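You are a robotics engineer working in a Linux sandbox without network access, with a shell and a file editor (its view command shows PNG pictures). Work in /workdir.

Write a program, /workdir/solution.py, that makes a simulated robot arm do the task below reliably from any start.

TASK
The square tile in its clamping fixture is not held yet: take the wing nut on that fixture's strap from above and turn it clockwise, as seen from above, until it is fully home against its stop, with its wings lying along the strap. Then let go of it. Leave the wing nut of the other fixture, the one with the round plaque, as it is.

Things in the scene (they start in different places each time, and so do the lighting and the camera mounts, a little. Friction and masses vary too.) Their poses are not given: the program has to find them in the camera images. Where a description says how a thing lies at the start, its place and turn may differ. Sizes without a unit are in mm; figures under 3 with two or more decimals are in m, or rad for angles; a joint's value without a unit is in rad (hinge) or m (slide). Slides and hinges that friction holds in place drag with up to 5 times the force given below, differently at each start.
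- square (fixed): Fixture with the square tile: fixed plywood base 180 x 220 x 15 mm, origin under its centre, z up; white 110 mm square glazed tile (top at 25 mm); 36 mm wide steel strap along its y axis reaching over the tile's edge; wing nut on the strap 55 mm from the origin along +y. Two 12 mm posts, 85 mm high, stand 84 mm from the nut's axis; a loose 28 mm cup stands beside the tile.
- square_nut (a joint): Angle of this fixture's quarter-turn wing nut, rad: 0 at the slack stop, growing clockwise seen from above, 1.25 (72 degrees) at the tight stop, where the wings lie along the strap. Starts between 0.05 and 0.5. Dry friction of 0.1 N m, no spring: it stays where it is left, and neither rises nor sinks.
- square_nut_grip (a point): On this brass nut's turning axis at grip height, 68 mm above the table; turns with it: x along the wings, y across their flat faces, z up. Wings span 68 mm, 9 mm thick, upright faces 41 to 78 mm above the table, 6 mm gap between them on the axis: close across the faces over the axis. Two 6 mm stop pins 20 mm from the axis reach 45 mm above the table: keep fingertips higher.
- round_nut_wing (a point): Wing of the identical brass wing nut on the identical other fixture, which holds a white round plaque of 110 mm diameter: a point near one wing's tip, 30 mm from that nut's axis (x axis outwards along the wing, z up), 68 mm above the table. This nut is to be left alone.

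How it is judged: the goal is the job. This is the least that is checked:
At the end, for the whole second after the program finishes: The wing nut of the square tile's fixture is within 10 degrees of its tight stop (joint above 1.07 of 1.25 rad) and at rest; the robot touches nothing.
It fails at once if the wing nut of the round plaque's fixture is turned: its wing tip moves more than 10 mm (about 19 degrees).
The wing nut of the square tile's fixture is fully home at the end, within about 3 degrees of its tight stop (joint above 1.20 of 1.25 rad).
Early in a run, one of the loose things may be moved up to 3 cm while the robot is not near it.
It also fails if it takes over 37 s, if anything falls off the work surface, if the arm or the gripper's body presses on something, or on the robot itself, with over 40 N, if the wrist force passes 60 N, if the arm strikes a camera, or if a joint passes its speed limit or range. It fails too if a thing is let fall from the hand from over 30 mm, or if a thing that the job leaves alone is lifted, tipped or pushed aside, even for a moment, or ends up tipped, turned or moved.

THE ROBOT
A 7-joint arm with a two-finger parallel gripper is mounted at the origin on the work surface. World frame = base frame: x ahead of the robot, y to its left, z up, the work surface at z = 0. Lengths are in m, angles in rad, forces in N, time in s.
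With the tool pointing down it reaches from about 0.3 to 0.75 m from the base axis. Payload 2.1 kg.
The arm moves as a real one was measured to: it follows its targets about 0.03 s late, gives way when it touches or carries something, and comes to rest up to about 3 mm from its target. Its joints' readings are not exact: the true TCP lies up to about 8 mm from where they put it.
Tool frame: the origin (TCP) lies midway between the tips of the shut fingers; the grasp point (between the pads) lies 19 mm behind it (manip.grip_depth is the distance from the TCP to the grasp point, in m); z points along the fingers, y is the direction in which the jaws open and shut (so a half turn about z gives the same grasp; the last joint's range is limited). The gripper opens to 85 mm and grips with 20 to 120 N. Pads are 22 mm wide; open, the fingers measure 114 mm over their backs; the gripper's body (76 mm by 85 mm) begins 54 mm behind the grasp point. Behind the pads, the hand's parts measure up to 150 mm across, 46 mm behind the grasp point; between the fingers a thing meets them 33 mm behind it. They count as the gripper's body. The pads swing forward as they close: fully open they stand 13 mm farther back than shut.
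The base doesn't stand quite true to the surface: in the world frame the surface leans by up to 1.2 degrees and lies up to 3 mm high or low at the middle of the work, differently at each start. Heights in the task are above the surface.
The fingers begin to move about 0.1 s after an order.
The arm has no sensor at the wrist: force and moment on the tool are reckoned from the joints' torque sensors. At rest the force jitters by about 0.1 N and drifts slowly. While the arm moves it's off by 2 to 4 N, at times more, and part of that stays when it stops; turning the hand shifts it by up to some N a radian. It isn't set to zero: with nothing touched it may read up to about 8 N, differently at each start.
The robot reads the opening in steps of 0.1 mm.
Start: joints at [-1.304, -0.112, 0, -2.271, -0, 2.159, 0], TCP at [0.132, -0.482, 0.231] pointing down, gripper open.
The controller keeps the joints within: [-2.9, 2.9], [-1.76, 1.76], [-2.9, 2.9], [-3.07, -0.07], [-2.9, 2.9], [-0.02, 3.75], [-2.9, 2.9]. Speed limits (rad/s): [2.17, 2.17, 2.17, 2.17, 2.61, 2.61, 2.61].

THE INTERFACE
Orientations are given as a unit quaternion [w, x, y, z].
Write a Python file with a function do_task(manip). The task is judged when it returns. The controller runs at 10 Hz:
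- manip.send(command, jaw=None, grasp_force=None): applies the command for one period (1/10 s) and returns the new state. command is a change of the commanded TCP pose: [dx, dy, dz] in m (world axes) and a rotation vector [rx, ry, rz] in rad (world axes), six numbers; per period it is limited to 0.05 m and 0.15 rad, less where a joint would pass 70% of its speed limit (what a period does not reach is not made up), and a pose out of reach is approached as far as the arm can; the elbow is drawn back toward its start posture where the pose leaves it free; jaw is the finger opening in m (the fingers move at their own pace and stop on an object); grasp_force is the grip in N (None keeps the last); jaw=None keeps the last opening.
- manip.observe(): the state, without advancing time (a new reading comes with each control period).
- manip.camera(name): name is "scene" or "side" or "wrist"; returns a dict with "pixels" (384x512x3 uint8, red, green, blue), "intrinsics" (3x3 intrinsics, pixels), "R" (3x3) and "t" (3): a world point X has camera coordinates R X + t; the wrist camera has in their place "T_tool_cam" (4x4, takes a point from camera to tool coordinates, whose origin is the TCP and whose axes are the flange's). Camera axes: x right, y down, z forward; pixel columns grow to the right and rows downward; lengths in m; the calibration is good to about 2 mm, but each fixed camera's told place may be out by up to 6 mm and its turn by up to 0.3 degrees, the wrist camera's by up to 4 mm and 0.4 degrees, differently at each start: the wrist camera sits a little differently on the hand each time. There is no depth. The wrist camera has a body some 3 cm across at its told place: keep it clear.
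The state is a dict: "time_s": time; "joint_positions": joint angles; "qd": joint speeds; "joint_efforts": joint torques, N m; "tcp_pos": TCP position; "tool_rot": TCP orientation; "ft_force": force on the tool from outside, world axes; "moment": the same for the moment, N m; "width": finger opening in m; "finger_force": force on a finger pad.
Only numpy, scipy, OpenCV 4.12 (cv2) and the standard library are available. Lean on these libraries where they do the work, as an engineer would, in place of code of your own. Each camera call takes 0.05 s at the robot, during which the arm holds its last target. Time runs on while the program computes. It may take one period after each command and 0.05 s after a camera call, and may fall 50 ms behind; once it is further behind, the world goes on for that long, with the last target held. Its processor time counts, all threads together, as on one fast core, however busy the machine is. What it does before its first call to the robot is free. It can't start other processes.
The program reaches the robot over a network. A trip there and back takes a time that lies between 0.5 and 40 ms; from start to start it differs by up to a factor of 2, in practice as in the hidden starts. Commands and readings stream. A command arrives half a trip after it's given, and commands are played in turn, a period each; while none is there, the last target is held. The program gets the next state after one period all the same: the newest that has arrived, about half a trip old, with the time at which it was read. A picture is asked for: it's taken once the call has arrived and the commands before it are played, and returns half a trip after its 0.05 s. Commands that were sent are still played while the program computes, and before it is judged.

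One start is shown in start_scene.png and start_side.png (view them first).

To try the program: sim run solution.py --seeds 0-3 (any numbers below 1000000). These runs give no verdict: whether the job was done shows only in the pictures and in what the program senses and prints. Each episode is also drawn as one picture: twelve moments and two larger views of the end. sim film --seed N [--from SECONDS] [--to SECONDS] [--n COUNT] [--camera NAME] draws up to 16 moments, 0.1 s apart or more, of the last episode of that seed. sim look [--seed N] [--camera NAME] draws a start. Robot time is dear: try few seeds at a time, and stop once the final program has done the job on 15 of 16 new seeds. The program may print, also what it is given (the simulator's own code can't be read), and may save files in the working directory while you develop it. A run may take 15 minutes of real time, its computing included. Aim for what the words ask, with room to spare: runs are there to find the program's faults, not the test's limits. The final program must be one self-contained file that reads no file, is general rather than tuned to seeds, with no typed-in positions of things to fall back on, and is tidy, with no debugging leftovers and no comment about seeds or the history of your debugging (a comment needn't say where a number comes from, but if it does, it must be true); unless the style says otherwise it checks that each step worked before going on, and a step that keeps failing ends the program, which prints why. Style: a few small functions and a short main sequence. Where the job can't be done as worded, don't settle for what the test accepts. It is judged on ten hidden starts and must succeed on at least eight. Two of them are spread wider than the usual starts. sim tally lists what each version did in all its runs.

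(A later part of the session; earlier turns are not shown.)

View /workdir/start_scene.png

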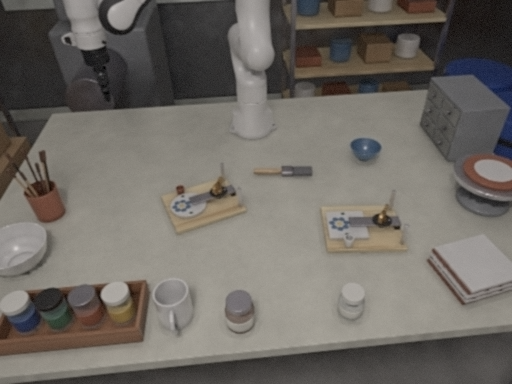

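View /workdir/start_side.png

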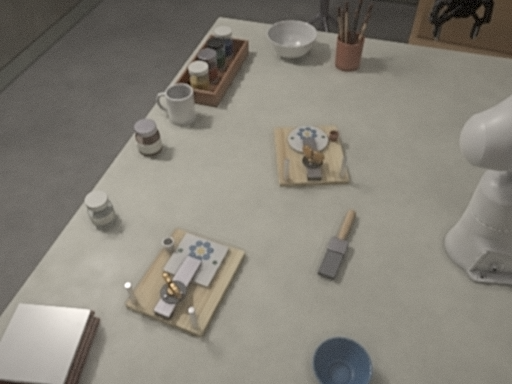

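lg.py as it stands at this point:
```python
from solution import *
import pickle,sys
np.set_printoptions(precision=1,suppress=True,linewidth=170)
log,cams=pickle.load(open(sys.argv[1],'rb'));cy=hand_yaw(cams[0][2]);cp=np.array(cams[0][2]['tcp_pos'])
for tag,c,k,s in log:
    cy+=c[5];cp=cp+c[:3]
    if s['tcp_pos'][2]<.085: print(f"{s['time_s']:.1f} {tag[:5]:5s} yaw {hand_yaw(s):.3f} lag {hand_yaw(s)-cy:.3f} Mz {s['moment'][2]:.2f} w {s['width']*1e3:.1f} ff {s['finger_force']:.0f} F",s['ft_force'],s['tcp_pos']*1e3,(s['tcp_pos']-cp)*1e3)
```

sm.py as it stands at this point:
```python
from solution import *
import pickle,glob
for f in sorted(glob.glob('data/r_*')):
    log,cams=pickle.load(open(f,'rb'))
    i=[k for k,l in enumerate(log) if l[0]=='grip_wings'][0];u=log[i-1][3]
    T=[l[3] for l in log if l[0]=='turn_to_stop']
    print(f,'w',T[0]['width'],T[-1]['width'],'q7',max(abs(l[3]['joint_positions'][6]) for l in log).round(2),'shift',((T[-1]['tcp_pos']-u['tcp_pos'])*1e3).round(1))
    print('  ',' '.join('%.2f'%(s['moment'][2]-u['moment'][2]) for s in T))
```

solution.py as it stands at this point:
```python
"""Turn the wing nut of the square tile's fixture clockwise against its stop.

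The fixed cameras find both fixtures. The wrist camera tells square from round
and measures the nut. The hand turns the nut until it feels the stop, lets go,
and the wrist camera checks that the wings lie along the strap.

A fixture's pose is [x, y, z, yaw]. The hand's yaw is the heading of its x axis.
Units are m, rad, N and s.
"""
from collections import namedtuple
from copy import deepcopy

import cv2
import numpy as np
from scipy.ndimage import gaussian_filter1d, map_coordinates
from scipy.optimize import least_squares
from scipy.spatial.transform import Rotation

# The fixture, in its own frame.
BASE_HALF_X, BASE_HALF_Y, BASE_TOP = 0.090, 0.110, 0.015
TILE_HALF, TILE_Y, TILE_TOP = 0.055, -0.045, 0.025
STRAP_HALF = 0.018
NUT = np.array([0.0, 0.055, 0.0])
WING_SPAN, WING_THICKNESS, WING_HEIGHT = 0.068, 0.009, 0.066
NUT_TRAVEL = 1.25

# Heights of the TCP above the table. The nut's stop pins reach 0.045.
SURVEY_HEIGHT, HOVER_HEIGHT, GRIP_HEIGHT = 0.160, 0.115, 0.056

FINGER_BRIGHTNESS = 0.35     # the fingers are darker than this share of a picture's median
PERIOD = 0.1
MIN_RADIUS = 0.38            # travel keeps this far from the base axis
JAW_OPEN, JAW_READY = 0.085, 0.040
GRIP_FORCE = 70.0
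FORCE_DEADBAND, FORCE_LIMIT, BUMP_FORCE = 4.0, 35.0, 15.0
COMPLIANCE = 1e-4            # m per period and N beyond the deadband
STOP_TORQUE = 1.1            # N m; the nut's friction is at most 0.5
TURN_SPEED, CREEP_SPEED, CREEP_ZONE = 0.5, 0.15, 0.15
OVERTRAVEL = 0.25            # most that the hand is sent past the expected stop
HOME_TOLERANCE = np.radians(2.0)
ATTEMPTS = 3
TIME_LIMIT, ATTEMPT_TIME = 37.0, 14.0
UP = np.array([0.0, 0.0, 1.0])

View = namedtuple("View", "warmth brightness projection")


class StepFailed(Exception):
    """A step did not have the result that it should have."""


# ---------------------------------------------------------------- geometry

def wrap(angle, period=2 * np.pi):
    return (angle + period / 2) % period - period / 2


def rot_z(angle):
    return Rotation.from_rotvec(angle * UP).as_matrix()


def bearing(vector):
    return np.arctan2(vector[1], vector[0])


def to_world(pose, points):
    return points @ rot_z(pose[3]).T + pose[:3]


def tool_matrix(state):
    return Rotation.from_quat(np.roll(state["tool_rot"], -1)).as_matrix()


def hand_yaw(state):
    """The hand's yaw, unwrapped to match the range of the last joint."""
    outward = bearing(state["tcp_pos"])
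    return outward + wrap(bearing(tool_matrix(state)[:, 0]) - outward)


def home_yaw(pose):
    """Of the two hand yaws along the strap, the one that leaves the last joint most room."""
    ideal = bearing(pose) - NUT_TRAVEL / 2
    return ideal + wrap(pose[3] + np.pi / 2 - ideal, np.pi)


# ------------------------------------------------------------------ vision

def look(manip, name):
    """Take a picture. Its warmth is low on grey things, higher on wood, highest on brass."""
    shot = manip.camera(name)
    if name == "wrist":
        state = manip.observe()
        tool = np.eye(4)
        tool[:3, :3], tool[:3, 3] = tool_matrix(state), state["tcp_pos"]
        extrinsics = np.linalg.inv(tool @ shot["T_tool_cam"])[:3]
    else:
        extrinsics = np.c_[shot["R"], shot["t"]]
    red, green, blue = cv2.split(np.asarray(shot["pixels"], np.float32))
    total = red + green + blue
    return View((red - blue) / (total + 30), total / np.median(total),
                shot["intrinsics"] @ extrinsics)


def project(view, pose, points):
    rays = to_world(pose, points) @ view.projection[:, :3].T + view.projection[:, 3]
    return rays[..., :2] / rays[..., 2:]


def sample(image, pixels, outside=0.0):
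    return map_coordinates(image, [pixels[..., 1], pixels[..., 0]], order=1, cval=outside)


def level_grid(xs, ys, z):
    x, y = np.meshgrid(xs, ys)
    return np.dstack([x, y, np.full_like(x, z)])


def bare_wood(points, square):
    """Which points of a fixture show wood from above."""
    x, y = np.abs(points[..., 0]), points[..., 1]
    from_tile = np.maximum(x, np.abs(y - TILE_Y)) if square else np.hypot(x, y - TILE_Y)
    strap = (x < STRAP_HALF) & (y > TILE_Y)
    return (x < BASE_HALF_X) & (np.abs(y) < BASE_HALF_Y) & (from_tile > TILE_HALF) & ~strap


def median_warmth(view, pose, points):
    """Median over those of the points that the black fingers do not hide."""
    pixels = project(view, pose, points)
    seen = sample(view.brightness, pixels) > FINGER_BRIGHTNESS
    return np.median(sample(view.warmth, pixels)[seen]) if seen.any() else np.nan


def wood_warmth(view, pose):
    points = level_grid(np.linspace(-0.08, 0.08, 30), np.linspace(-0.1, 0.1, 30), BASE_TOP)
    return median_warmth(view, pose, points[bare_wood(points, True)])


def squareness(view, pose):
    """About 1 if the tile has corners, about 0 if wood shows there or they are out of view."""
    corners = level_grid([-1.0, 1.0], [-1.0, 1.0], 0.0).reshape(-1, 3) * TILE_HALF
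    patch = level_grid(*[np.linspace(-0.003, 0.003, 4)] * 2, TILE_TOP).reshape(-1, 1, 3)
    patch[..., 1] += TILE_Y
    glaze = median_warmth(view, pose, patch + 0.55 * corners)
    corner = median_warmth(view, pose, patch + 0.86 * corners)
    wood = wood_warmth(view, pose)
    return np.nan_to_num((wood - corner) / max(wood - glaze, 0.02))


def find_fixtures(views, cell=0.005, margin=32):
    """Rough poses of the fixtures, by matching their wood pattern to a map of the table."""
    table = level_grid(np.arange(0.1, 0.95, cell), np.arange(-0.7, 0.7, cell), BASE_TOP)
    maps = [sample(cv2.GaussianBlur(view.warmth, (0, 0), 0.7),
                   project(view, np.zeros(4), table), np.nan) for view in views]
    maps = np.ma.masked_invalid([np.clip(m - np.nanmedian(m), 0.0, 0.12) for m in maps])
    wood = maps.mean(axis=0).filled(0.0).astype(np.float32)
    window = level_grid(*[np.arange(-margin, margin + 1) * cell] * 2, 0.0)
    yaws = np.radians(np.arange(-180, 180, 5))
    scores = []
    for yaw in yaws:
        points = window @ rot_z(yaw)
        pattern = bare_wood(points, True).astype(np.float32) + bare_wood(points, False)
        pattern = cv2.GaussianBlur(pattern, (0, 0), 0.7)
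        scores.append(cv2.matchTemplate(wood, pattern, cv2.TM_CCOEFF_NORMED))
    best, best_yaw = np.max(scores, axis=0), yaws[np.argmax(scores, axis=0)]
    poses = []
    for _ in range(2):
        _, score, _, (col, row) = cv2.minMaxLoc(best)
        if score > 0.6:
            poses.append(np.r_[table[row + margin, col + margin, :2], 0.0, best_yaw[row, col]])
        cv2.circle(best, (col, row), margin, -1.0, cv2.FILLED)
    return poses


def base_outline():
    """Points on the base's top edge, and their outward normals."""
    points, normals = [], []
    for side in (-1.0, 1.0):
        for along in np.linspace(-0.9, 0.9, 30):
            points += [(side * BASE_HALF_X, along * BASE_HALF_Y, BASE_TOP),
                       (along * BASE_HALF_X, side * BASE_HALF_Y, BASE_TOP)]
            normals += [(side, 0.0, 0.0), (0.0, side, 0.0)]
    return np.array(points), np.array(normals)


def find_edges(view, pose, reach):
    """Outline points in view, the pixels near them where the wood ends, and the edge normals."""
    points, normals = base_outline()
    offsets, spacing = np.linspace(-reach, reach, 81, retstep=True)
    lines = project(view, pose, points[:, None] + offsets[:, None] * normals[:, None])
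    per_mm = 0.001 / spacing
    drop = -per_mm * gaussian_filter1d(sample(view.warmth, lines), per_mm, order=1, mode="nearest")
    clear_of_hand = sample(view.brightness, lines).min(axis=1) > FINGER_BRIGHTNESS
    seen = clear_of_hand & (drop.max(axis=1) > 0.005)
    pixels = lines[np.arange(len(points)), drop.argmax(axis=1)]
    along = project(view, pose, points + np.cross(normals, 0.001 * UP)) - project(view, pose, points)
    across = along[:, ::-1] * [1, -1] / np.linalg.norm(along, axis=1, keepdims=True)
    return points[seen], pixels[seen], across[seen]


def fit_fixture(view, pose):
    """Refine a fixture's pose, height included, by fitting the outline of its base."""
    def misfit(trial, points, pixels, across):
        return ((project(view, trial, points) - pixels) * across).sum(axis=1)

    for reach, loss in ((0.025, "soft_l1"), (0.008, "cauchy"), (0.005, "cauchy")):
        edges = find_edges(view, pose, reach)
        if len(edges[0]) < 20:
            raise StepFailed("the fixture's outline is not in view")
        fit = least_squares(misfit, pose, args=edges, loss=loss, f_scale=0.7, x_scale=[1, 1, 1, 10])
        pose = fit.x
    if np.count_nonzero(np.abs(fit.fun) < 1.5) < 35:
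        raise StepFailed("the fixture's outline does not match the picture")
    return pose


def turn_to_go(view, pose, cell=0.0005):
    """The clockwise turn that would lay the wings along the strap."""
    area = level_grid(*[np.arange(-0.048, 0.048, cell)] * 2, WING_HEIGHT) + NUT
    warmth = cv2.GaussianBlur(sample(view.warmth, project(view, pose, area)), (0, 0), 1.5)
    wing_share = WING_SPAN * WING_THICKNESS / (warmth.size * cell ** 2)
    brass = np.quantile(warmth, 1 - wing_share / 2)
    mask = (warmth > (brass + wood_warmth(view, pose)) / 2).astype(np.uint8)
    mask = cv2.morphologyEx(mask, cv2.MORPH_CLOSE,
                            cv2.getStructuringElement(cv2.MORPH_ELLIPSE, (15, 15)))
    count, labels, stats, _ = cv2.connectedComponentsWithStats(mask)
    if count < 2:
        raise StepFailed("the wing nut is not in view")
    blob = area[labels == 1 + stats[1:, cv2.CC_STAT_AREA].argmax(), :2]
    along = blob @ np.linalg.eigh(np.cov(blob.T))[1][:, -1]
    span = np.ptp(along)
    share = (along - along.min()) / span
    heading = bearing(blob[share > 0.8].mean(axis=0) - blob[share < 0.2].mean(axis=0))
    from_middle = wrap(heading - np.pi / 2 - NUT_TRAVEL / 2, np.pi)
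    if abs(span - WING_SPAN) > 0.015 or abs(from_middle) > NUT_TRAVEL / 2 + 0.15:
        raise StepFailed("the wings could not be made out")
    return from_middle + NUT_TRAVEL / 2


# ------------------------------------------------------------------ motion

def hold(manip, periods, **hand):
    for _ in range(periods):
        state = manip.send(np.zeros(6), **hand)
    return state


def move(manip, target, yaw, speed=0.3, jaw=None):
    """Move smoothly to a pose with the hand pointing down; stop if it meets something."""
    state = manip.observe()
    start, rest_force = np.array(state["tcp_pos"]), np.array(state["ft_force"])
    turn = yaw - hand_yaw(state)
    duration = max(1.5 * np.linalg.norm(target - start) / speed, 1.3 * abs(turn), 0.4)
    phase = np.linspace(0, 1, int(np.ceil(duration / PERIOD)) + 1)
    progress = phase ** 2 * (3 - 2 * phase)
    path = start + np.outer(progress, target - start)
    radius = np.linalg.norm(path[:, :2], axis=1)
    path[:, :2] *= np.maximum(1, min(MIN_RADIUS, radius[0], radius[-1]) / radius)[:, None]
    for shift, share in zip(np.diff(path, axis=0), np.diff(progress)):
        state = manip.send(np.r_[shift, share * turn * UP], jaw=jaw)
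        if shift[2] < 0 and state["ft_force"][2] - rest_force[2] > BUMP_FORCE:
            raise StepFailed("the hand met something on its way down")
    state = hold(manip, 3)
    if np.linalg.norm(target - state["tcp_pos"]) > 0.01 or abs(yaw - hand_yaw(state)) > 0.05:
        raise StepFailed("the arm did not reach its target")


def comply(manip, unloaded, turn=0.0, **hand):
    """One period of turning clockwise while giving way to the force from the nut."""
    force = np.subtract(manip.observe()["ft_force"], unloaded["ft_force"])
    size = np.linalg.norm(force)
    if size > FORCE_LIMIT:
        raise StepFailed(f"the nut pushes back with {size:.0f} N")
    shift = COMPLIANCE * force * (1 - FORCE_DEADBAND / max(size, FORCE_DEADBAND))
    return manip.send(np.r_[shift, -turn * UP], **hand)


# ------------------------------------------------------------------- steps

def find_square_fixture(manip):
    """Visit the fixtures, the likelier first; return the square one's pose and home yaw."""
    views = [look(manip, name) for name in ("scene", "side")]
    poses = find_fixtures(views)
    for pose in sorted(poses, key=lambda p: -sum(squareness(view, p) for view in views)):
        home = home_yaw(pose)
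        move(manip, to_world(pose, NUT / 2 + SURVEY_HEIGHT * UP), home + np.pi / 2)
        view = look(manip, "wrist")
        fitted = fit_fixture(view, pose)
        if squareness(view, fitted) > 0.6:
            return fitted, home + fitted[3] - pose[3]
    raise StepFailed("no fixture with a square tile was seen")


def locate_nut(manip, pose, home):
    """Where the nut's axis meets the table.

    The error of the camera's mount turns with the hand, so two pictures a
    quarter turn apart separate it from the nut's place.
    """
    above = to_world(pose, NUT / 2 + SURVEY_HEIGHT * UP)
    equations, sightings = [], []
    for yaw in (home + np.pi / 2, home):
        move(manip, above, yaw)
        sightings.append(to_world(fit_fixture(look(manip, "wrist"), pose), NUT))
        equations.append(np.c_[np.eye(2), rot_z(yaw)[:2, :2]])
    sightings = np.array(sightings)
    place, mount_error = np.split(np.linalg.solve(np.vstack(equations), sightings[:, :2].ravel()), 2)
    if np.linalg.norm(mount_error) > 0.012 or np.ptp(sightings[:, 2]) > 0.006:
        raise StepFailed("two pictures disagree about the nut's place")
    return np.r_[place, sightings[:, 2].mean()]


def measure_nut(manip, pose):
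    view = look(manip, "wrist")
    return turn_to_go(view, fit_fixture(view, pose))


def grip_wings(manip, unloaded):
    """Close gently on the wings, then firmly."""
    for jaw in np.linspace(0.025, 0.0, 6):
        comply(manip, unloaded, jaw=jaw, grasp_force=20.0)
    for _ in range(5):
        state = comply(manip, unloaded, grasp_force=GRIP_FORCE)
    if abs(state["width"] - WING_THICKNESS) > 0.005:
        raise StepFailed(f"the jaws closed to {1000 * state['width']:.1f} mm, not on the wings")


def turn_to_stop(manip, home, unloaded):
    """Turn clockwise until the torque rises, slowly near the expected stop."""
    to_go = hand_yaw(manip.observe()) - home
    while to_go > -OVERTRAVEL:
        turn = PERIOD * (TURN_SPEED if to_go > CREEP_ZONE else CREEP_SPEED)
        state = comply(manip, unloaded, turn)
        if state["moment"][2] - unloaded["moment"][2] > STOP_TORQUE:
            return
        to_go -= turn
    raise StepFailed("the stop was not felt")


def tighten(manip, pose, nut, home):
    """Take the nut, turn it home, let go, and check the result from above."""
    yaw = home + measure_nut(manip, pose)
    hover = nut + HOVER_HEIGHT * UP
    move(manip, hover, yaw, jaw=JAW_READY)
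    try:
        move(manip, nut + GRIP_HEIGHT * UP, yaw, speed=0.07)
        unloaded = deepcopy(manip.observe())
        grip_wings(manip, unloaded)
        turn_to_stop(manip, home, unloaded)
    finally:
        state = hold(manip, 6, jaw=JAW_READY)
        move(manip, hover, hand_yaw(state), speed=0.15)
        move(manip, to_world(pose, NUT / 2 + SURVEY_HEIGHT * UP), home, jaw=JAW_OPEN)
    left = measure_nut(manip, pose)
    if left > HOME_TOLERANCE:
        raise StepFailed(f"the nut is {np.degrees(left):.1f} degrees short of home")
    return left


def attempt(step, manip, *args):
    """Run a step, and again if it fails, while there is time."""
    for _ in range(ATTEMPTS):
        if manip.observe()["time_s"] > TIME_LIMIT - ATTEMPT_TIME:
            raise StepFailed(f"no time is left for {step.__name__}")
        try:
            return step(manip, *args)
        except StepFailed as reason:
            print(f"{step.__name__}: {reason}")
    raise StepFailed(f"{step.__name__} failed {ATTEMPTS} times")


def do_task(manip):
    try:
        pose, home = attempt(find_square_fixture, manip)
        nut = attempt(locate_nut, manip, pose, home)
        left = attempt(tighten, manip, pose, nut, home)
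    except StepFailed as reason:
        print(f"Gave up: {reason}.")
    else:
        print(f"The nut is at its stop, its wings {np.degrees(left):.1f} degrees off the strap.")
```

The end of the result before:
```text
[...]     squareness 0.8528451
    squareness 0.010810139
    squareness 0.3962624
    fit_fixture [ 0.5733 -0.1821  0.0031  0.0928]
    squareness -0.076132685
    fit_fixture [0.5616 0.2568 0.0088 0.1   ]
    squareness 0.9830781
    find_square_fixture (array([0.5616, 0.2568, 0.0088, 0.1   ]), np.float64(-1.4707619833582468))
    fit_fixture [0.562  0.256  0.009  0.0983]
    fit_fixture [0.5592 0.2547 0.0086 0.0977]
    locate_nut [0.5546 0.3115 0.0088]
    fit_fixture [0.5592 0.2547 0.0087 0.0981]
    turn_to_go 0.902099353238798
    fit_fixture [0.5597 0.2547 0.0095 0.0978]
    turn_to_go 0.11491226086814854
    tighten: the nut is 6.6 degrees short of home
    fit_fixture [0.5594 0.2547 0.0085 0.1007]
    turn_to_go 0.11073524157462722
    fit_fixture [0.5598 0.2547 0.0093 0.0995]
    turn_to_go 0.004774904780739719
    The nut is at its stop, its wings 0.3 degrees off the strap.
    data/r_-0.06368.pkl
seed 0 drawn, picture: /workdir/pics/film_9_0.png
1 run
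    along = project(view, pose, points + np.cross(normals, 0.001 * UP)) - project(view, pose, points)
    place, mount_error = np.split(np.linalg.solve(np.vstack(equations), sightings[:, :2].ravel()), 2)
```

```bash
cd /workdir; python3 - <<'E'
s=open('solution.py').read()
s=s.replace("    along = project(view, pose, points + np.cross(normals, 0.001 * UP)) - project(view, pose, points)","    ahead = points + np.cross(normals, 0.001 * UP)\n    along = project(view, pose, ahead) - project(view, pose, points)")
s=s.replace("    place, mount_error = np.split(np.linalg.solve(np.vstack(equations), sightings[:, :2].ravel()), 2)","    solution = np.linalg.solve(np.vstack(equations), sightings[:, :2].ravel())\n    place, mount_error = solution[:2], solution[2:]")
open('solution.py','w').write(s)
E
sim run solution.py --seeds 100-105
```

```text
seed 100: ran (19.94 s)
  peaks (forces smoothed over 0.04 s; joint_speed as a share of its limit): {'wrist_N': 4.75, 'joint_speed': 0.43}
  printed:
    The nut is at its stop, its wings 0.6 degrees off the strap.
seed 101: ran (30.23 s)
  peaks (forces smoothed over 0.04 s; joint_speed as a share of its limit): {'wrist_N': 7.08, 'joint_speed': 0.43}
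  printed:
    tighten: the nut is 47.3 degrees short of home
    tighten: the nut is 22.4 degrees short of home
    tighten: the nut is 7.0 degrees short of home
    Gave up: tighten failed 3 times.
seed 102: ran (19.69 s)
  peaks (forces smoothed over 0.04 s; joint_speed as a share of its limit): {'wrist_N': 5.52, 'joint_speed': 0.42}
  printed:
    The nut is at its stop, its wings -1.0 degrees off the strap.
seed 103: ran (17.05 s)
  peaks (forces smoothed over 0.04 s; joint_speed as a share of its limit): {'wrist_N': 6.0, 'joint_speed': 0.43}
  printed:
    The nut is at its stop, its wings 0.1 degrees off the strap.
seed 104: ran (19.47 s)
  peaks (forces smoothed over 0.04 s; joint_speed as a share of its limit): {'wrist_N': 4.56, 'joint_speed': 0.42}
  printed:
    The nut is at its stop, its wings -0.5 degrees off the strap.
seed 105: ran (19.07 s)
  peaks (forces smoothed over 0.04 s; joint_speed as a share of its limit): {'wrist_N': 4.16, 'joint_speed': 0.41}
  printed:
    The nut is at its stop, its wings -0.1 degrees off the strap.
seed 100 drawn, picture: /workdir/pics/film_15_100.png
seed 101 drawn, picture: /workdir/pics/film_15_101.png
seed 102 drawn, picture: /workdir/pics/film_15_102.png
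seed 103 drawn, picture: /workdir/pics/film_15_103.png
seed 104 drawn, picture: /workdir/pics/film_15_104.png
seed 105 drawn, picture: /workdir/pics/film_15_105.png
6 run
```

```bash
cd /workdir; cat solution.py wrap.txt > dev.py; sim run dev.py --seeds 101 | grep -v -e squareness -e fit_; python3 lg.py $(ls -t data/r_* | head -1) | grep -v move
```

```text
seed 101: ran (30.11 s, 0.07 s of it while the program computed)
  peaks (forces smoothed over 0.04 s; joint_speed as a share of its limit): {'wrist_N': 6.65, 'joint_speed': 0.43}
  printed:
    find_square_fixture (array([ 0.5186, -0.0543,  0.0006,  0.4128]), np.float64(-1.1580176144873908))
    locate_nut [ 0.4947 -0.0042  0.0008]
    turn_to_go 1.0958263148953327
    turn_to_go 0.7281353311381729
    tighten: the nut is 41.7 degrees short of home
    turn_to_go 0.7278460045667954
    turn_to_go 0.4526866727374408
    tighten: the nut is 25.9 degrees short of home
    turn_to_go 0.4551382141096192
    turn_to_go 0.10492511098037793
    tighten: the nut is 6.0 degrees short of home
    Gave up: tighten failed 3 times.
    data/r_-0.03747.pkl
seed 101 drawn, picture: /workdir/pics/film_16_101.png
1 run
10.4 grip_ yaw -0.060 lag -0.000 Mz -1.28 w 40.0 ff 0 F [ 1.  -6.5  1.4] [494.8  -4.1  56.6] [-0.3 -0.9  0.4]
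10.5 grip_ yaw -0.060 lag -0.000 Mz -1.35 w 29.2 ff 0 F [ 0.7 -7.   1.4] [494.8  -4.1  56.6] [-0.3 -1.   0.3]
10.6 grip_ yaw -0.060 lag -0.000 Mz -1.32 w 20.1 ff 0 F [ 0.6 -6.5  1.3] [494.8  -4.2  56.6] [-0.3 -1.   0.3]
10.7 grip_ yaw -0.060 lag -0.000 Mz -1.26 w 15.0 ff 0 F [ 0.9 -6.2  0.8] [494.8  -4.2  56.6] [-0.3 -1.1  0.3]
10.8 grip_ yaw -0.062 lag -0.002 Mz -1.06 w 10.0 ff 0 F [ 1.6 -6.6 -0.1] [494.8  -5.5  56.6] [-0.3 -2.4  0.3]
10.9 grip_ yaw -0.063 lag -0.003 Mz -1.38 w 8.4 ff 24 F [-0.4 -6.5  1.1] [494.8  -5.5  56.7] [-0.3 -2.3  0.4]
11.0 grip_ yaw -0.063 lag -0.003 Mz -1.29 w 7.2 ff 74 F [ 0.4 -6.7  1. ] [494.8  -5.5  56.8] [-0.3 -2.3  0.6]
11.1 grip_ yaw -0.063 lag -0.003 Mz -1.32 w 7.2 ff 74 F [ 0.2 -6.9  0.6] [494.8  -5.5  56.8] [-0.3 -2.3  0.6]
11.2 grip_ yaw -0.063 lag -0.003 Mz -1.36 w 7.2 ff 74 F [ 0.2 -6.8  0.8] [494.8  -5.5  56.8] [-0.3 -2.3  0.6]
11.3 grip_ yaw -0.063 lag -0.003 Mz -1.35 w 7.2 ff 74 F [-0.1 -6.7  0.9] [494.8  -5.5  56.8] [-0.3 -2.3  0.6]
11.4 grip_ yaw -0.062 lag -0.002 Mz -1.35 w 7.2 ff 74 F [-0.1 -6.5  1. ] [494.8  -5.5  56.8] [-0.3 -2.3  0.6]
11.5 turn_ yaw -0.088 lag 0.022 Mz -0.72 w 7.2 ff 74 F [-0.2 -6.5  1.8] [494.8  -5.5  56.8] [-0.3 -2.4  0.6]
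11.6 turn_ yaw -0.138 lag 0.022 Mz -0.91 w 7.2 ff 75 F [-1.7 -7.3  2.8] [494.8  -5.6  56.8] [-0.3 -2.4  0.5]
11.7 turn_ yaw -0.188 lag 0.022 Mz -0.61 w 7.2 ff 75 F [-1.8 -6.3  3.1] [494.8  -5.7  56.8] [-0.3 -2.5  0.6]
11.8 turn_ yaw -0.238 lag 0.022 Mz -0.69 w 7.2 ff 75 F [-2.6 -6.7  3.3] [494.8  -5.8  56.8] [-0.3 -2.6  0.6]
11.9 turn_ yaw -0.288 lag 0.022 Mz -0.48 w 7.2 ff 75 F [-2.2 -6.8  3.9] [494.8  -5.9  56.8] [-0.3 -2.7  0.6]
12.0 turn_ yaw -0.338 lag 0.022 Mz -0.44 w 7.2 ff 75 F [-2.3 -6.6  2.9] [494.8  -6.   56.8] [-0.3 -2.8  0.6]
12.1 turn_ yaw -0.388 lag 0.022 Mz -0.26 w 7.2 ff 75 F [-3.2 -5.4  4.3] [494.7  -6.1  56.8] [-0.3 -2.9  0.6]
12.2 turn_ yaw -0.438 lag 0.022 Mz -0.17 w 7.2 ff 75 F [-1.5 -6.9  2.5] [494.7  -6.2  56.8] [-0.3 -3.   0.5]
12.3       yaw -0.459 lag 0.001 Mz -0.03 w 7.2 ff 75 F [-1.1 -7.4  2.6] [494.7  -6.2  56.8] [-0.3 -3.   0.5]
12.4       yaw -0.460 lag 0.000 Mz -0.43 w 18.0 ff 0 F [ 1.3 -4.6 -0.4] [494.4  -5.7  56.4] [-0.6 -2.5  0.1]
12.5       yaw -0.459 lag 0.001 Mz -0.63 w 33.0 ff 0 F [ 0.9 -4.6 -0.8] [494.6  -4.5  56.4] [-0.4 -1.4  0.1]
12.6       yaw -0.459 lag 0.001 Mz -0.63 w 40.0 ff 0 F [ 0.6 -4.7 -1.3] [494.6  -4.5  56.4] [-0.4 -1.3  0.1]
12.7       yaw -0.459 lag 0.001 Mz -0.65 w 40.0 ff 0 F [ 0.5 -4.9 -1.1] [494.6  -4.5  56.4] [-0.4 -1.3  0.1]
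12.8       yaw -0.459 lag 0.001 Mz -0.59 w 40.0 ff 0 F [ 0.5 -4.6 -1. ] [494.6  -4.5  56.4] [-0.4 -1.3  0.1]
18.1 grip_ yaw -0.430 lag -0.001 Mz -0.87 w 40.0 ff 0 F [-0.  -5.8  1.3] [494.9  -4.4  56.9] [-0.3 -1.3  0.3]
18.2 grip_ yaw -0.430 lag -0.001 Mz -0.85 w 29.2 ff 0 F [-0.  -5.6  1.2] [494.9  -4.4  56.9] [-0.3 -1.3  0.3]
18.3 grip_ yaw -0.430 lag -0.001 Mz -0.82 w 20.1 ff 0 F [-0.1 -5.2  1.3] [494.9  -4.4  56.9] [-0.3 -1.3  0.4]
18.4 grip_ yaw -0.430 lag -0.001 Mz -0.85 w 15.0 ff 0 F [-0.1 -5.3  1.7] [494.9  -4.3  56.9] [-0.3 -1.3  0.4]
18.5 grip_ yaw -0.432 lag -0.003 Mz -0.79 w 10.1 ff 3 F [-0.9 -1.2  1.1] [494.2  -6.7  56.9] [-1.  -3.7  0.3]
18.6 grip_ yaw -0.433 lag -0.004 Mz -1.23 w 8.6 ff 21 F [-1.7 -8.6  1.9] [494.4  -6.1  56.9] [-0.8 -3.1  0.4]
18.7 grip_ yaw -0.433 lag -0.004 Mz -1.16 w 7.2 ff 74 F [-1.6 -7.7  1.4] [494.4  -6.1  57.1] [-0.8 -3.1  0.5]
18.8 grip_ yaw -0.433 lag -0.004 Mz -1.16 w 7.2 ff 74 F [-1.6 -7.6  1.1] [494.4  -6.1  57.1] [-0.8 -3.1  0.5]
18.9 grip_ yaw -0.433 lag -0.004 Mz -1.18 w 7.2 ff 74 F [-1.6 -7.5  1.3] [494.4  -6.1  57.1] [-0.8 -3.1  0.5]
19.0 grip_ yaw -0.433 lag -0.004 Mz -1.15 w 7.2 ff 74 F [-1.6 -7.6  1.1] [494.4  -6.1  57.1] [-0.8 -3.1  0.5]
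19.1 grip_ yaw -0.433 lag -0.004 Mz -1.18 w 7.2 ff 74 F [-1.5 -7.7  0.9] [494.4  -6.1  57.1] [-0.8 -3.1  0.5]
19.2 turn_ yaw -0.457 lag 0.022 Mz -0.46 w 7.2 ff 74 F [-2.5 -6.9  1.3] [494.4  -6.1  57.1] [-0.8 -3.1  0.5]
19.3 turn_ yaw -0.507 lag 0.021 Mz -0.02 w 7.2 ff 74 F [-1.9 -6.2  2.6] [494.4  -6.2  57.1] [-0.8 -3.2  0.5]
19.4 turn_ yaw -0.557 lag 0.022 Mz -0.19 w 7.2 ff 75 F [-2.9 -7.2  3.6] [494.3  -6.3  57.1] [-0.8 -3.2  0.5]
19.5 turn_ yaw -0.607 lag 0.021 Mz 0.03 w 7.2 ff 75 F [-1.9 -7.7  2.8] [494.3  -6.4  57.1] [-0.9 -3.3  0.5]
19.6 turn_ yaw -0.657 lag 0.021 Mz 0.16 w 7.2 ff 75 F [-2.5 -6.3  2.1] [494.2  -6.4  57.1] [-0.9 -3.4  0.5]
19.7 turn_ yaw -0.707 lag 0.021 Mz 0.36 w 7.2 ff 75 F [-2.6 -5.9  3.8] [494.2  -6.5  57.1] [-1.  -3.4  0.5]
19.8       yaw -0.727 lag 0.001 Mz 0.15 w 7.2 ff 75 F [-3.  -7.2  4.4] [494.2  -6.5  57.1] [-1.  -3.4  0.5]
19.9       yaw -0.728 lag 0.000 Mz -0.15 w 18.0 ff 0 F [ 1.2 -4.5 -0.7] [494.2  -5.9  56.7] [-0.9 -2.8  0.1]
20.0       yaw -0.728 lag 0.001 Mz -0.48 w 32.9 ff 0 F [ 0.2 -5.1 -0. ] [494.6  -4.3  56.8] [-0.5 -1.2  0.2]
20.1       yaw -0.728 lag 0.001 Mz -0.47 w 40.0 ff 0 F [ 0.3 -4.9 -0.4] [494.6  -4.2  56.9] [-0.5 -1.1  0.3]
20.2       yaw -0.728 lag 0.001 Mz -0.49 w 40.0 ff 0 F [ 0.1 -4.9 -0.4] [494.6  -4.2  56.8] [-0.5 -1.1  0.2]
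20.3       yaw -0.728 lag 0.001 Mz -0.53 w 40.0 ff 0 F [-0.  -5.  -0.1] [494.6  -4.2  56.8] [-0.5 -1.2  0.2]
24.8 grip_ yaw -0.703 lag -0.001 Mz -0.38 w 40.0 ff 0 F [ 0.1 -4.   1. ] [494.6  -4.7  57.4] [-0.3 -1.2  0.4]
24.9 grip_ yaw -0.703 lag -0.001 Mz -0.33 w 29.2 ff 0 F [ 0.4 -4.   0.8] [494.6  -4.7  57.4] [-0.3 -1.2  0.3]
25.0 grip_ yaw -0.703 lag -0.001 Mz -0.37 w 20.1 ff 0 F [ 0.3 -3.8  1.1] [494.6  -4.7  57.4] [-0.3 -1.2  0.4]
25.1 grip_ yaw -0.703 lag -0.001 Mz -0.38 w 15.0 ff 0 F [ 0.3 -3.8  0.8] [494.6  -4.7  57.4] [-0.3 -1.2  0.4]
25.2 grip_ yaw -0.705 lag -0.003 Mz -0.26 w 10.0 ff 1 F [ 0.  -4.   0.3] [493.5  -6.7  57.3] [-1.4 -3.2  0.3]
25.3 grip_ yaw -0.706 lag -0.004 Mz -0.57 w 8.6 ff 22 F [-0.9 -6.7  2.2] [493.9  -6.5  57.4] [-1.  -3.   0.3]
25.4 grip_ yaw -0.706 lag -0.004 Mz -0.55 w 7.2 ff 74 F [-0.7 -6.7  1.5] [493.9  -6.5  57.6] [-1.  -3.   0.5]
25.5 grip_ yaw -0.706 lag -0.004 Mz -0.53 w 7.2 ff 74 F [-0.7 -6.5  1.3] [493.9  -6.5  57.6] [-1.  -3.   0.5]
25.6 grip_ yaw -0.706 lag -0.004 Mz -0.55 w 7.2 ff 74 F [-0.8 -6.5  1.3] [493.9  -6.5  57.6] [-1.  -3.   0.5]
25.7 grip_ yaw -0.706 lag -0.004 Mz -0.55 w 7.2 ff 74 F [-0.8 -6.6  1.3] [493.9  -6.5  57.6] [-1.  -3.   0.5]
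25.8 grip_ yaw -0.706 lag -0.004 Mz -0.56 w 7.2 ff 74 F [-0.8 -6.6  1.4] [493.9  -6.5  57.6] [-1.  -3.   0.5]
25.9 turn_ yaw -0.731 lag 0.021 Mz 0.09 w 7.2 ff 74 F [-1.9 -6.1  0.4] [493.9  -6.5  57.6] [-1.  -3.   0.5]
26.0 turn_ yaw -0.781 lag 0.021 Mz 0.35 w 7.2 ff 74 F [-1.8 -5.5  3.1] [493.9  -6.5  57.6] [-1.  -3.1  0.5]
26.1 turn_ yaw -0.831 lag 0.022 Mz 0.14 w 7.2 ff 74 F [-3.4 -6.5  3.3] [493.8  -6.6  57.6] [-1.1 -3.1  0.5]
26.2 turn_ yaw -0.881 lag 0.021 Mz 0.22 w 7.2 ff 74 F [-3.5 -6.3  3.5] [493.8  -6.6  57.6] [-1.  -3.1  0.4]
26.3 turn_ yaw -0.931 lag 0.021 Mz 0.68 w 7.2 ff 74 F [-1.6 -5.9  3.7] [493.7  -6.7  57.6] [-1.  -3.1  0.4]
26.4 turn_ yaw -0.981 lag 0.021 Mz 0.51 w 7.2 ff 74 F [-2.9 -5.9  2.9] [493.6  -6.7  57.6] [-1.1 -3.1  0.4]
26.5 turn_ yaw -1.031 lag 0.021 Mz 0.89 w 7.2 ff 74 F [-1.5 -5.5  4. ] [493.6  -6.8  57.6] [-1.1 -3.1  0.4]
26.6       yaw -1.051 lag 0.001 Mz 0.76 w 7.2 ff 74 F [-1.9 -6.9  3.1] [493.5  -6.8  57.6] [-1.2 -3.1  0.4]
26.7       yaw -1.052 lag 0.000 Mz 0.14 w 18.0 ff 0 F [ 1.  -3.7 -0.9] [493.7  -6.2  57.3] [-1.  -2.6  0. ]
26.8       yaw -1.051 lag 0.001 Mz 0.30 w 32.9 ff 0 F [ 1.7 -3.4 -0.7] [494.2  -4.8  57.5] [-0.5 -1.2  0.2]
26.9       yaw -1.052 lag 0.001 Mz 0.32 w 40.0 ff 0 F [ 1.8 -3.8 -0.3] [494.2  -4.7  57.4] [-0.5 -1.1  0.2]
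27.0       yaw -1.052 lag 0.001 Mz 0.29 w 40.0 ff 0 F [ 1.9 -3.8 -0.3] [494.2  -4.7  57.5] [-0.5 -1.1  0.2]
27.1       yaw -1.052 lag 0.000 Mz 0.29 w 40.0 ff 0 F [ 1.7 -3.5 -0.5] [494.2  -4.8  57.4] [-0.5 -1.1  0.2]
```

```bash
cd /workdir; cat > sm.py <<'E'
from solution import *
import pickle,glob
for f in sorted(glob.glob('data/r_*')):
    log,cams=pickle.load(open(f,'rb'));print(f)
    free=np.array([l[3]['joint_efforts'][6] for l in log if l[0]=='move']);print('  free',free.min().round(2),free.max().round(2),free.std().round(3))
    out=''
    for k,l in enumerate(log):
        if l[0]=='grip_wings' and log[k-1][0]!=l[0]: u=log[k-1][3]['joint_efforts'][6]; out+='\n  u=%.2f: '%u
        if l[0]=='turn_to_stop': out+='%.2f '%(l[3]['joint_efforts'][6]-u)
    print(out[1:])
E
python3 sm.py
```

```text
data/r_-0.03747.pkl
  free -2.2 0.7 0.722
  u=-1.21: 0.66 0.33 0.64 0.56 0.77 0.82 0.99 1.08 
  u=-0.76: 0.45 0.77 0.63 0.84 0.97 1.18 
  u=-0.32: 0.55 0.70 0.50 0.58 1.04 0.86 1.25 
data/r_-0.06284.pkl
  free -0.26 0.23 0.134
  u=0.10: 0.41 0.28 0.24 0.20 0.27 0.20 0.28 0.27 0.26 0.26 0.19 0.18 0.31 0.18 0.22 0.29 0.36 0.40 0.39 0.32 0.33 0.36 0.34 0.32 0.37 0.31 0.32 0.37 0.82 1.19 
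data/r_-0.06368.pkl
  free -0.12 0.47 0.124
  u=0.02: 0.31 0.27 0.29 0.35 0.30 0.32 0.28 0.26 0.26 0.29 0.25 0.26 0.28 0.30 0.26 0.26 
  u=0.21: 0.16 0.12 0.14 0.14 0.16 0.13 0.15 0.18 0.39 0.76 1.10 1.34 
data/r_-0.07928.pkl
  free -0.01 0.35 0.086
  u=0.10: 0.79 0.63 0.61 0.62 0.67 0.57 0.60 0.62 0.56 0.60 0.63 0.60 0.59 0.62 0.61 0.58 0.57 0.67 0.62 0.64 0.66 0.62 0.60 0.65 0.62 0.63 0.58 0.75 1.17 1.40 
data/r_-0.07944.pkl
  free -1.08 0.2 0.294
  u=-0.62: 0.22 0.38 -0.04 0.17 0.34 0.25 0.48 0.30 0.39 0.62 0.48 0.46 0.55 0.47 0.45 0.50 0.59 0.34 0.58 0.69 0.64 0.59 0.56 0.48 0.60 0.63 0.92 1.19 1.52 
data/r_-0.08840.pkl
  free -0.21 0.51 0.122
  u=0.01: 0.72 0.66 0.62 0.62 0.57 0.55 0.64 0.59 0.60 0.49 0.53 0.51 0.55 0.53 0.56 0.48 0.44 0.54 0.51 0.49 0.43 0.53 0.57 0.55 0.52 0.56 0.59 0.57 0.72 1.11 1.40
```

```bash
cd /workdir; python3 - <<'E'
s=open('solution.py').read()
a=s.index("def grip_wings"); b=s.index("def tighten")
s=s[:a]+'''def check_grip(state):
    if abs(state["width"] - WING_THICKNESS) > 0.005:
        raise StepFailed(f"the jaws are {1000 * state['width']:.1f} mm apart, not flat on the wings")


def grip_wings(manip, rest_force):
    """Close gently on the wings, then firmly."""
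    for jaw in np.linspace(0.025, 0.0, 6):
        comply(manip, rest_force, jaw=jaw, grasp_force=20.0)
    for _ in range(5):
        state = comply(manip, rest_force, grasp_force=GRIP_FORCE)
    check_grip(state)


def turn_to_stop(manip, home, rest_force):
    """Turn clockwise, slowly near the expected stop, until the torque rises.

    The torque reading drifts as the hand turns, so it is compared with the
    running torque from just before the expected stop.
    """
    to_go = hand_yaw(manip.observe()) - home
    running = deque(maxlen=5)
    while to_go > -OVERTRAVEL:
        turn = PERIOD * (TURN_SPEED if to_go > CREEP_ZONE else CREEP_SPEED)
        state = comply(manip, rest_force, turn)
        check_grip(state)
        to_go -= turn
        if to_go > 0 or not running:
            running.append(state["moment"][2])
        elif state["moment"][2] - np.median(running) > STOP_TORQUE:
            return
    raise StepFailed("the stop was not felt")


'''+s[b:]
s=s.replace('unloaded = deepcopy(manip.observe())','rest_force = np.array(manip.observe()["ft_force"])').replace('np.subtract(manip.observe()["ft_force"], unloaded["ft_force"])','manip.observe()["ft_force"] - rest_force').replace("unloaded","rest_force")
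s=s.replace("from collections import namedtuple\nfrom copy import deepcopy\n","from collections import deque, namedtuple\n")
s=s.replace("STOP_TORQUE = 1.1            # N m; the nut's friction is at most 0.5","STOP_TORQUE = 0.65           # N m above the running torque").replace("OVERTRAVEL = 0.25 ","OVERTRAVEL = 0.17 ")
s=s.replace("speed=0.3, jaw=None):","speed=0.3, jaw=None, force_limit=FORCE_LIMIT):")
s=s.replace('''        if shift[2] < 0 and state["ft_force"][2] - rest_force[2] > BUMP_FORCE:
            raise StepFailed("the hand met something on its way down")''','''        if np.linalg.norm(state["ft_force"] - rest_force) > force_limit:
            manip.send(np.r_[-shift, np.zeros(3)])
            raise StepFailed("the hand met something on its way")''')
s=s.replace("yaw, speed=0.07)","yaw, speed=0.07, force_limit=BUMP_FORCE)")
s=s.replace("f\"the jaws are {1000 * state['width']:.1f} mm apart, not flat on the wings\"","f\"the jaws are {1000 * state['width']:.1f} mm apart, off the wings\"")
open('solution.py','w').write(s)
E
cat > sm2.py <<'E'
from solution import *
import pickle,glob
for f in sorted(glob.glob('data/r_*')):
    log,cams=pickle.load(open(f,'rb'))
    i=[k for k,l in enumerate(log) if l[0]=='grip_wings'][0]
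    F=np.array([l[3]['ft_force'] for l in log])
    print(f,'descent',np.linalg.norm(F[i-16:i]-F[i-17],axis=1).max().round(1),'all',np.linalg.norm(np.ptp(F,axis=0)).round(1))
E
python3 sm2.py; cat solution.py wrap.txt > dev.py; sim run dev.py --seeds 101 | grep -v -e squareness -e fit_; python3 lg.py data/r_-0.03747.pkl | grep -v move | tail -20
```

```text
data/r_-0.03747.pkl descent 3.1 all 14.1
data/r_-0.06284.pkl descent 3.0 all 12.1
data/r_-0.06368.pkl descent 2.0 all 15.1
data/r_-0.07928.pkl descent 2.9 all 13.3
data/r_-0.07944.pkl descent 2.3 all 11.8
data/r_-0.08840.pkl descent 3.1 all 13.3
seed 101: ran (18.24 s, 0.07 s of it while the program computed)
  peaks (forces smoothed over 0.04 s; joint_speed as a share of its limit): {'wrist_N': 7.45, 'joint_speed': 0.43}
  printed:
    find_square_fixture (array([ 0.5186, -0.0543,  0.0006,  0.4128]), np.float64(-1.1580176144873908))
    locate_nut [ 0.4947 -0.0042  0.0008]
    turn_to_go 1.0958263148953327
    turn_to_go -0.0026364212868930093
    The nut is at its stop, its wings -0.2 degrees off the strap.
    data/r_-0.03747.pkl
seed 101 drawn, picture: /workdir/pics/film_17_101.png
1 run
13.4 turn_ yaw -1.017 lag 0.008 Mz 0.75 w 7.2 ff 75 F [-2.4 -6.   3. ] [493.9  -7.   56.8] [-1.  -3.9  0.4]
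13.5 turn_ yaw -1.031 lag 0.009 Mz 0.70 w 7.2 ff 75 F [-2.3 -7.3  3.4] [493.9  -7.   56.8] [-1.  -3.9  0.4]
13.6 turn_ yaw -1.046 lag 0.009 Mz 0.62 w 7.2 ff 75 F [-2.8 -7.3  3.6] [493.9  -7.   56.8] [-1.  -3.9  0.4]
13.7 turn_ yaw -1.061 lag 0.009 Mz 0.74 w 7.2 ff 75 F [-2.4 -7.   3.7] [493.8  -7.1  56.8] [-1.  -3.9  0.4]
13.8 turn_ yaw -1.076 lag 0.009 Mz 0.37 w 7.2 ff 75 F [-4.1 -8.1  2.8] [493.8  -7.1  56.8] [-1.  -3.9  0.4]
13.9 turn_ yaw -1.091 lag 0.009 Mz 0.68 w 7.2 ff 75 F [-2.5 -7.9  2.2] [493.8  -7.1  56.8] [-0.9 -3.9  0.4]
14.0 turn_ yaw -1.106 lag 0.009 Mz 0.98 w 7.2 ff 75 F [-1.4 -7.2  2.4] [493.7  -7.1  56.8] [-1.  -3.9  0.4]
14.1 turn_ yaw -1.121 lag 0.009 Mz 0.98 w 7.2 ff 75 F [-1.4 -6.4  2.7] [493.7  -7.1  56.8] [-1.  -3.9  0.4]
14.2 turn_ yaw -1.136 lag 0.009 Mz 0.93 w 7.2 ff 75 F [-1.8 -7.1  2.8] [493.7  -7.1  56.8] [-1.  -3.9  0.4]
14.3 turn_ yaw -1.151 lag 0.009 Mz 0.81 w 7.2 ff 75 F [-2.2 -6.9  3. ] [493.6  -7.1  56.8] [-1.1 -4.   0.4]
14.4 turn_ yaw -1.166 lag 0.009 Mz 0.69 w 7.2 ff 75 F [-3.  -7.1  2.6] [493.6  -7.2  56.8] [-1.1 -4.   0.4]
14.5 turn_ yaw -1.177 lag 0.013 Mz 0.98 w 7.2 ff 76 F [-3.5 -8.   3.7] [493.6  -7.2  56.8] [-1.1 -4.   0.4]
14.6 turn_ yaw -1.189 lag 0.016 Mz 1.52 w 7.2 ff 78 F [-2.1 -6.1  3.3] [493.6  -7.2  56.8] [-1.  -4.   0.3]
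14.7 turn_ yaw -1.202 lag 0.018 Mz 1.60 w 7.2 ff 81 F [-2.7 -7.6  3.5] [493.6  -7.2  56.8] [-1.  -4.   0.3]
14.8       yaw -1.206 lag 0.014 Mz 1.61 w 7.2 ff 82 F [-2.8 -7.4  3.6] [493.6  -7.2  56.8] [-1.  -4.   0.3]
14.9       yaw -1.222 lag -0.002 Mz 0.51 w 18.1 ff 0 F [ 2.1 -3.8  0.2] [493.5  -6.2  56.5] [-1.1 -3.   0. ]
15.0       yaw -1.219 lag 0.001 Mz 0.49 w 33.0 ff 0 F [ 2.1 -4.1 -0.4] [494.1  -3.3  56.8] [-0.5 -0.   0.2]
15.1       yaw -1.221 lag -0.001 Mz 0.47 w 40.0 ff 0 F [ 1.8 -4.4 -0.1] [494.1  -3.6  56.8] [-0.5 -0.4  0.2]
15.2       yaw -1.223 lag -0.003 Mz 0.55 w 40.0 ff 0 F [ 2.3 -4.1  0.7] [494.1  -4.5  56.8] [-0.5 -1.3  0.3]
15.3       yaw -1.222 lag -0.002 Mz 0.30 w 40.0 ff 0 F [ 1.  -3.7  0.6] [494.1  -4.   56.7] [-0.5 -0.8  0.2]
```

```bash
cd /workdir; awk 'length>100' solution.py; sim run solution.py --seeds 200-207 | grep -v drawn | sed 's/(forces.*limit)//'
```

```text
seed 200: ran (18.53 s)
  peaks : {'wrist_N': 7.23, 'joint_speed': 0.42}
  printed:
    The nut is at its stop, its wings -0.3 degrees off the strap.
seed 201: ran (18.65 s)
  peaks : {'wrist_N': 9.41, 'joint_speed': 0.42}
  printed:
    The nut is at its stop, its wings 0.1 degrees off the strap.
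seed 202: ran (18.17 s)
  peaks : {'wrist_N': 6.72, 'joint_speed': 0.41}
  printed:
    The nut is at its stop, its wings 0.3 degrees off the strap.
seed 203: ran (19.68 s)
  peaks : {'wrist_N': 5.33, 'joint_speed': 0.42}
  printed:
    The nut is at its stop, its wings -0.4 degrees off the strap.
seed 204: ran (20.48 s)
  peaks : {'wrist_N': 5.8, 'joint_speed': 0.41}
  printed:
    The nut is at its stop, its wings -0.8 degrees off the strap.
seed 205: ran (18.73 s)
  peaks : {'wrist_N': 5.14, 'joint_speed': 0.41}
  printed:
    The nut is at its stop, its wings 0.8 degrees off the strap.
seed 206: ran (18.47 s)
  peaks : {'wrist_N': 5.18, 'joint_speed': 0.42}
  printed:
    The nut is at its stop, its wings 0.4 degrees off the strap.
seed 207: ran (18.45 s)
  peaks : {'wrist_N': 4.53, 'joint_speed': 0.42}
  printed:
    The nut is at its stop, its wings 0.1 degrees off the strap.
8 run
```

```bash
cd /workdir; sim run solution.py --seeds 208-215 | grep -v drawn | sed 's/(forces.*limit)//'; sim tally; python3 -c "
import cv2,glob,numpy as np
I=[cv2.resize(cv2.imread(glob.glob(f'pics/film_*_{s}.png')[0])[735:1085,125:475],(380,380)) for s in range(200,216)]
cv2.imwrite('m.png',np.vstack([np.hstack(I[i:i+4]) for i in range(0,16,4)]))"
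```

View /workdir/m.png

```text
seed 208: ran (18.28 s)
  peaks : {'wrist_N': 5.1, 'joint_speed': 0.41}
  printed:
    The nut is at its stop, its wings 0.5 degrees off the strap.
seed 209: ran (16.57 s)
  peaks : {'wrist_N': 4.31, 'joint_speed': 0.43}
  printed:
    The nut is at its stop, its wings -0.1 degrees off the strap.
seed 210: ran (17.34 s)
  peaks : {'wrist_N': 4.52, 'joint_speed': 0.42}
  printed:
    The nut is at its stop, its wings 0.4 degrees off the strap.
seed 211: ran (19.25 s)
  peaks : {'wrist_N': 6.05, 'joint_speed': 0.42}
  printed:
    The nut is at its stop, its wings -0.3 degrees off the strap.
seed 212: ran (17.04 s)
  peaks : {'wrist_N': 6.4, 'joint_speed': 0.42}
  printed:
    The nut is at its stop, its wings 0.5 degrees off the strap.
seed 213: ran (18.13 s)
  peaks : {'wrist_N': 4.51, 'joint_speed': 0.42}
  printed:
    The nut is at its stop, its wings 0.5 degrees off the strap.
seed 214: ran (17.97 s)
  peaks : {'wrist_N': 7.52, 'joint_speed': 0.43}
  printed:
    The nut is at its stop, its wings -0.4 degrees off the strap.
seed 215: ran (17.55 s)
  peaks : {'wrist_N': 4.95, 'joint_speed': 0.43}
  printed:
    The nut is at its stop, its wings 0.6 degrees off the strap.
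8 run
version 1, grab.py: 2 runs, on seeds 0-1; peak wrist force 0 N, highest fall 0 mm, largest shift of a thing to be left alone 0 mm
version 2, collect.py: 2 runs, on seeds 1,4; peak wrist force 1 N, highest fall 0 mm, largest shift of a thing to be left alone 0 mm
version 3, dev.py: 1 runs, on seeds 1; peak wrist force 4 N, highest fall 0 mm, largest shift of a thing to be left alone 0 mm
version 4, dev.py: 3 runs, on seeds 4,6-7; peak wrist force 7 N, highest fall 0 mm, largest shift of a thing to be left alone 0 mm
version 5, fault.py: 1 runs, on seeds 0; peak wrist force 6 N, highest fall 0 mm, largest shift of a thing to be left alone 0 mm
version 6, solution.py: 6 runs, on seeds 100-105; peak wrist force 7 N, highest fall 0 mm, largest shift of a thing to be left alone 0 mm
version 7, dev.py: 1 runs, on seeds 101; peak wrist force 7 N, highest fall 0 mm, largest shift of a thing to be left alone 0 mm
version 8, dev.py: 1 runs, on seeds 101; peak wrist force 8 N, highest fall 0 mm, largest shift of a thing to be left alone 0 mm
version 9, solution.py as it stands: 16 runs, on seeds 200-215; peak wrist force 9 N, highest fall 0 mm, largest shift of a thing to be left alone 0 mm
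```

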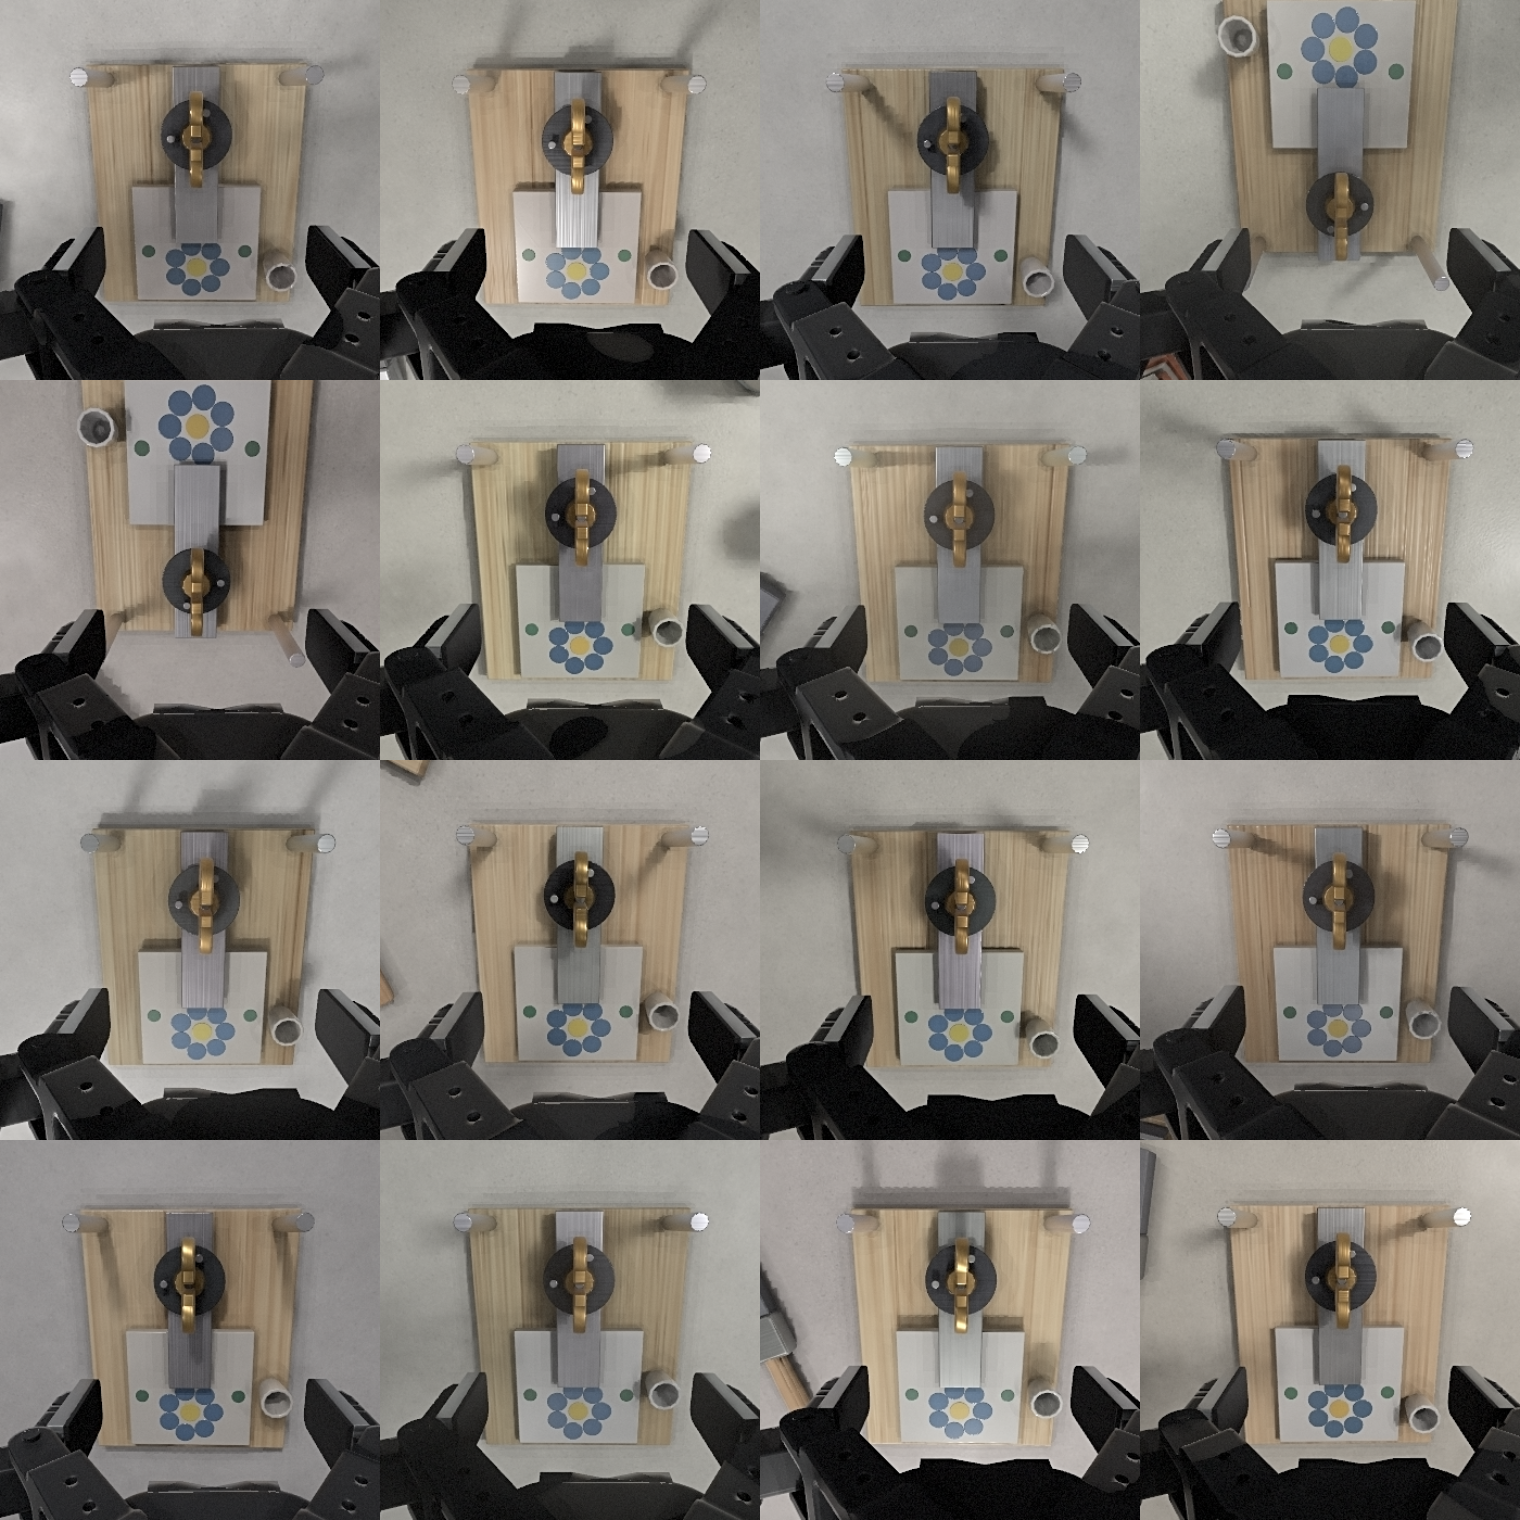

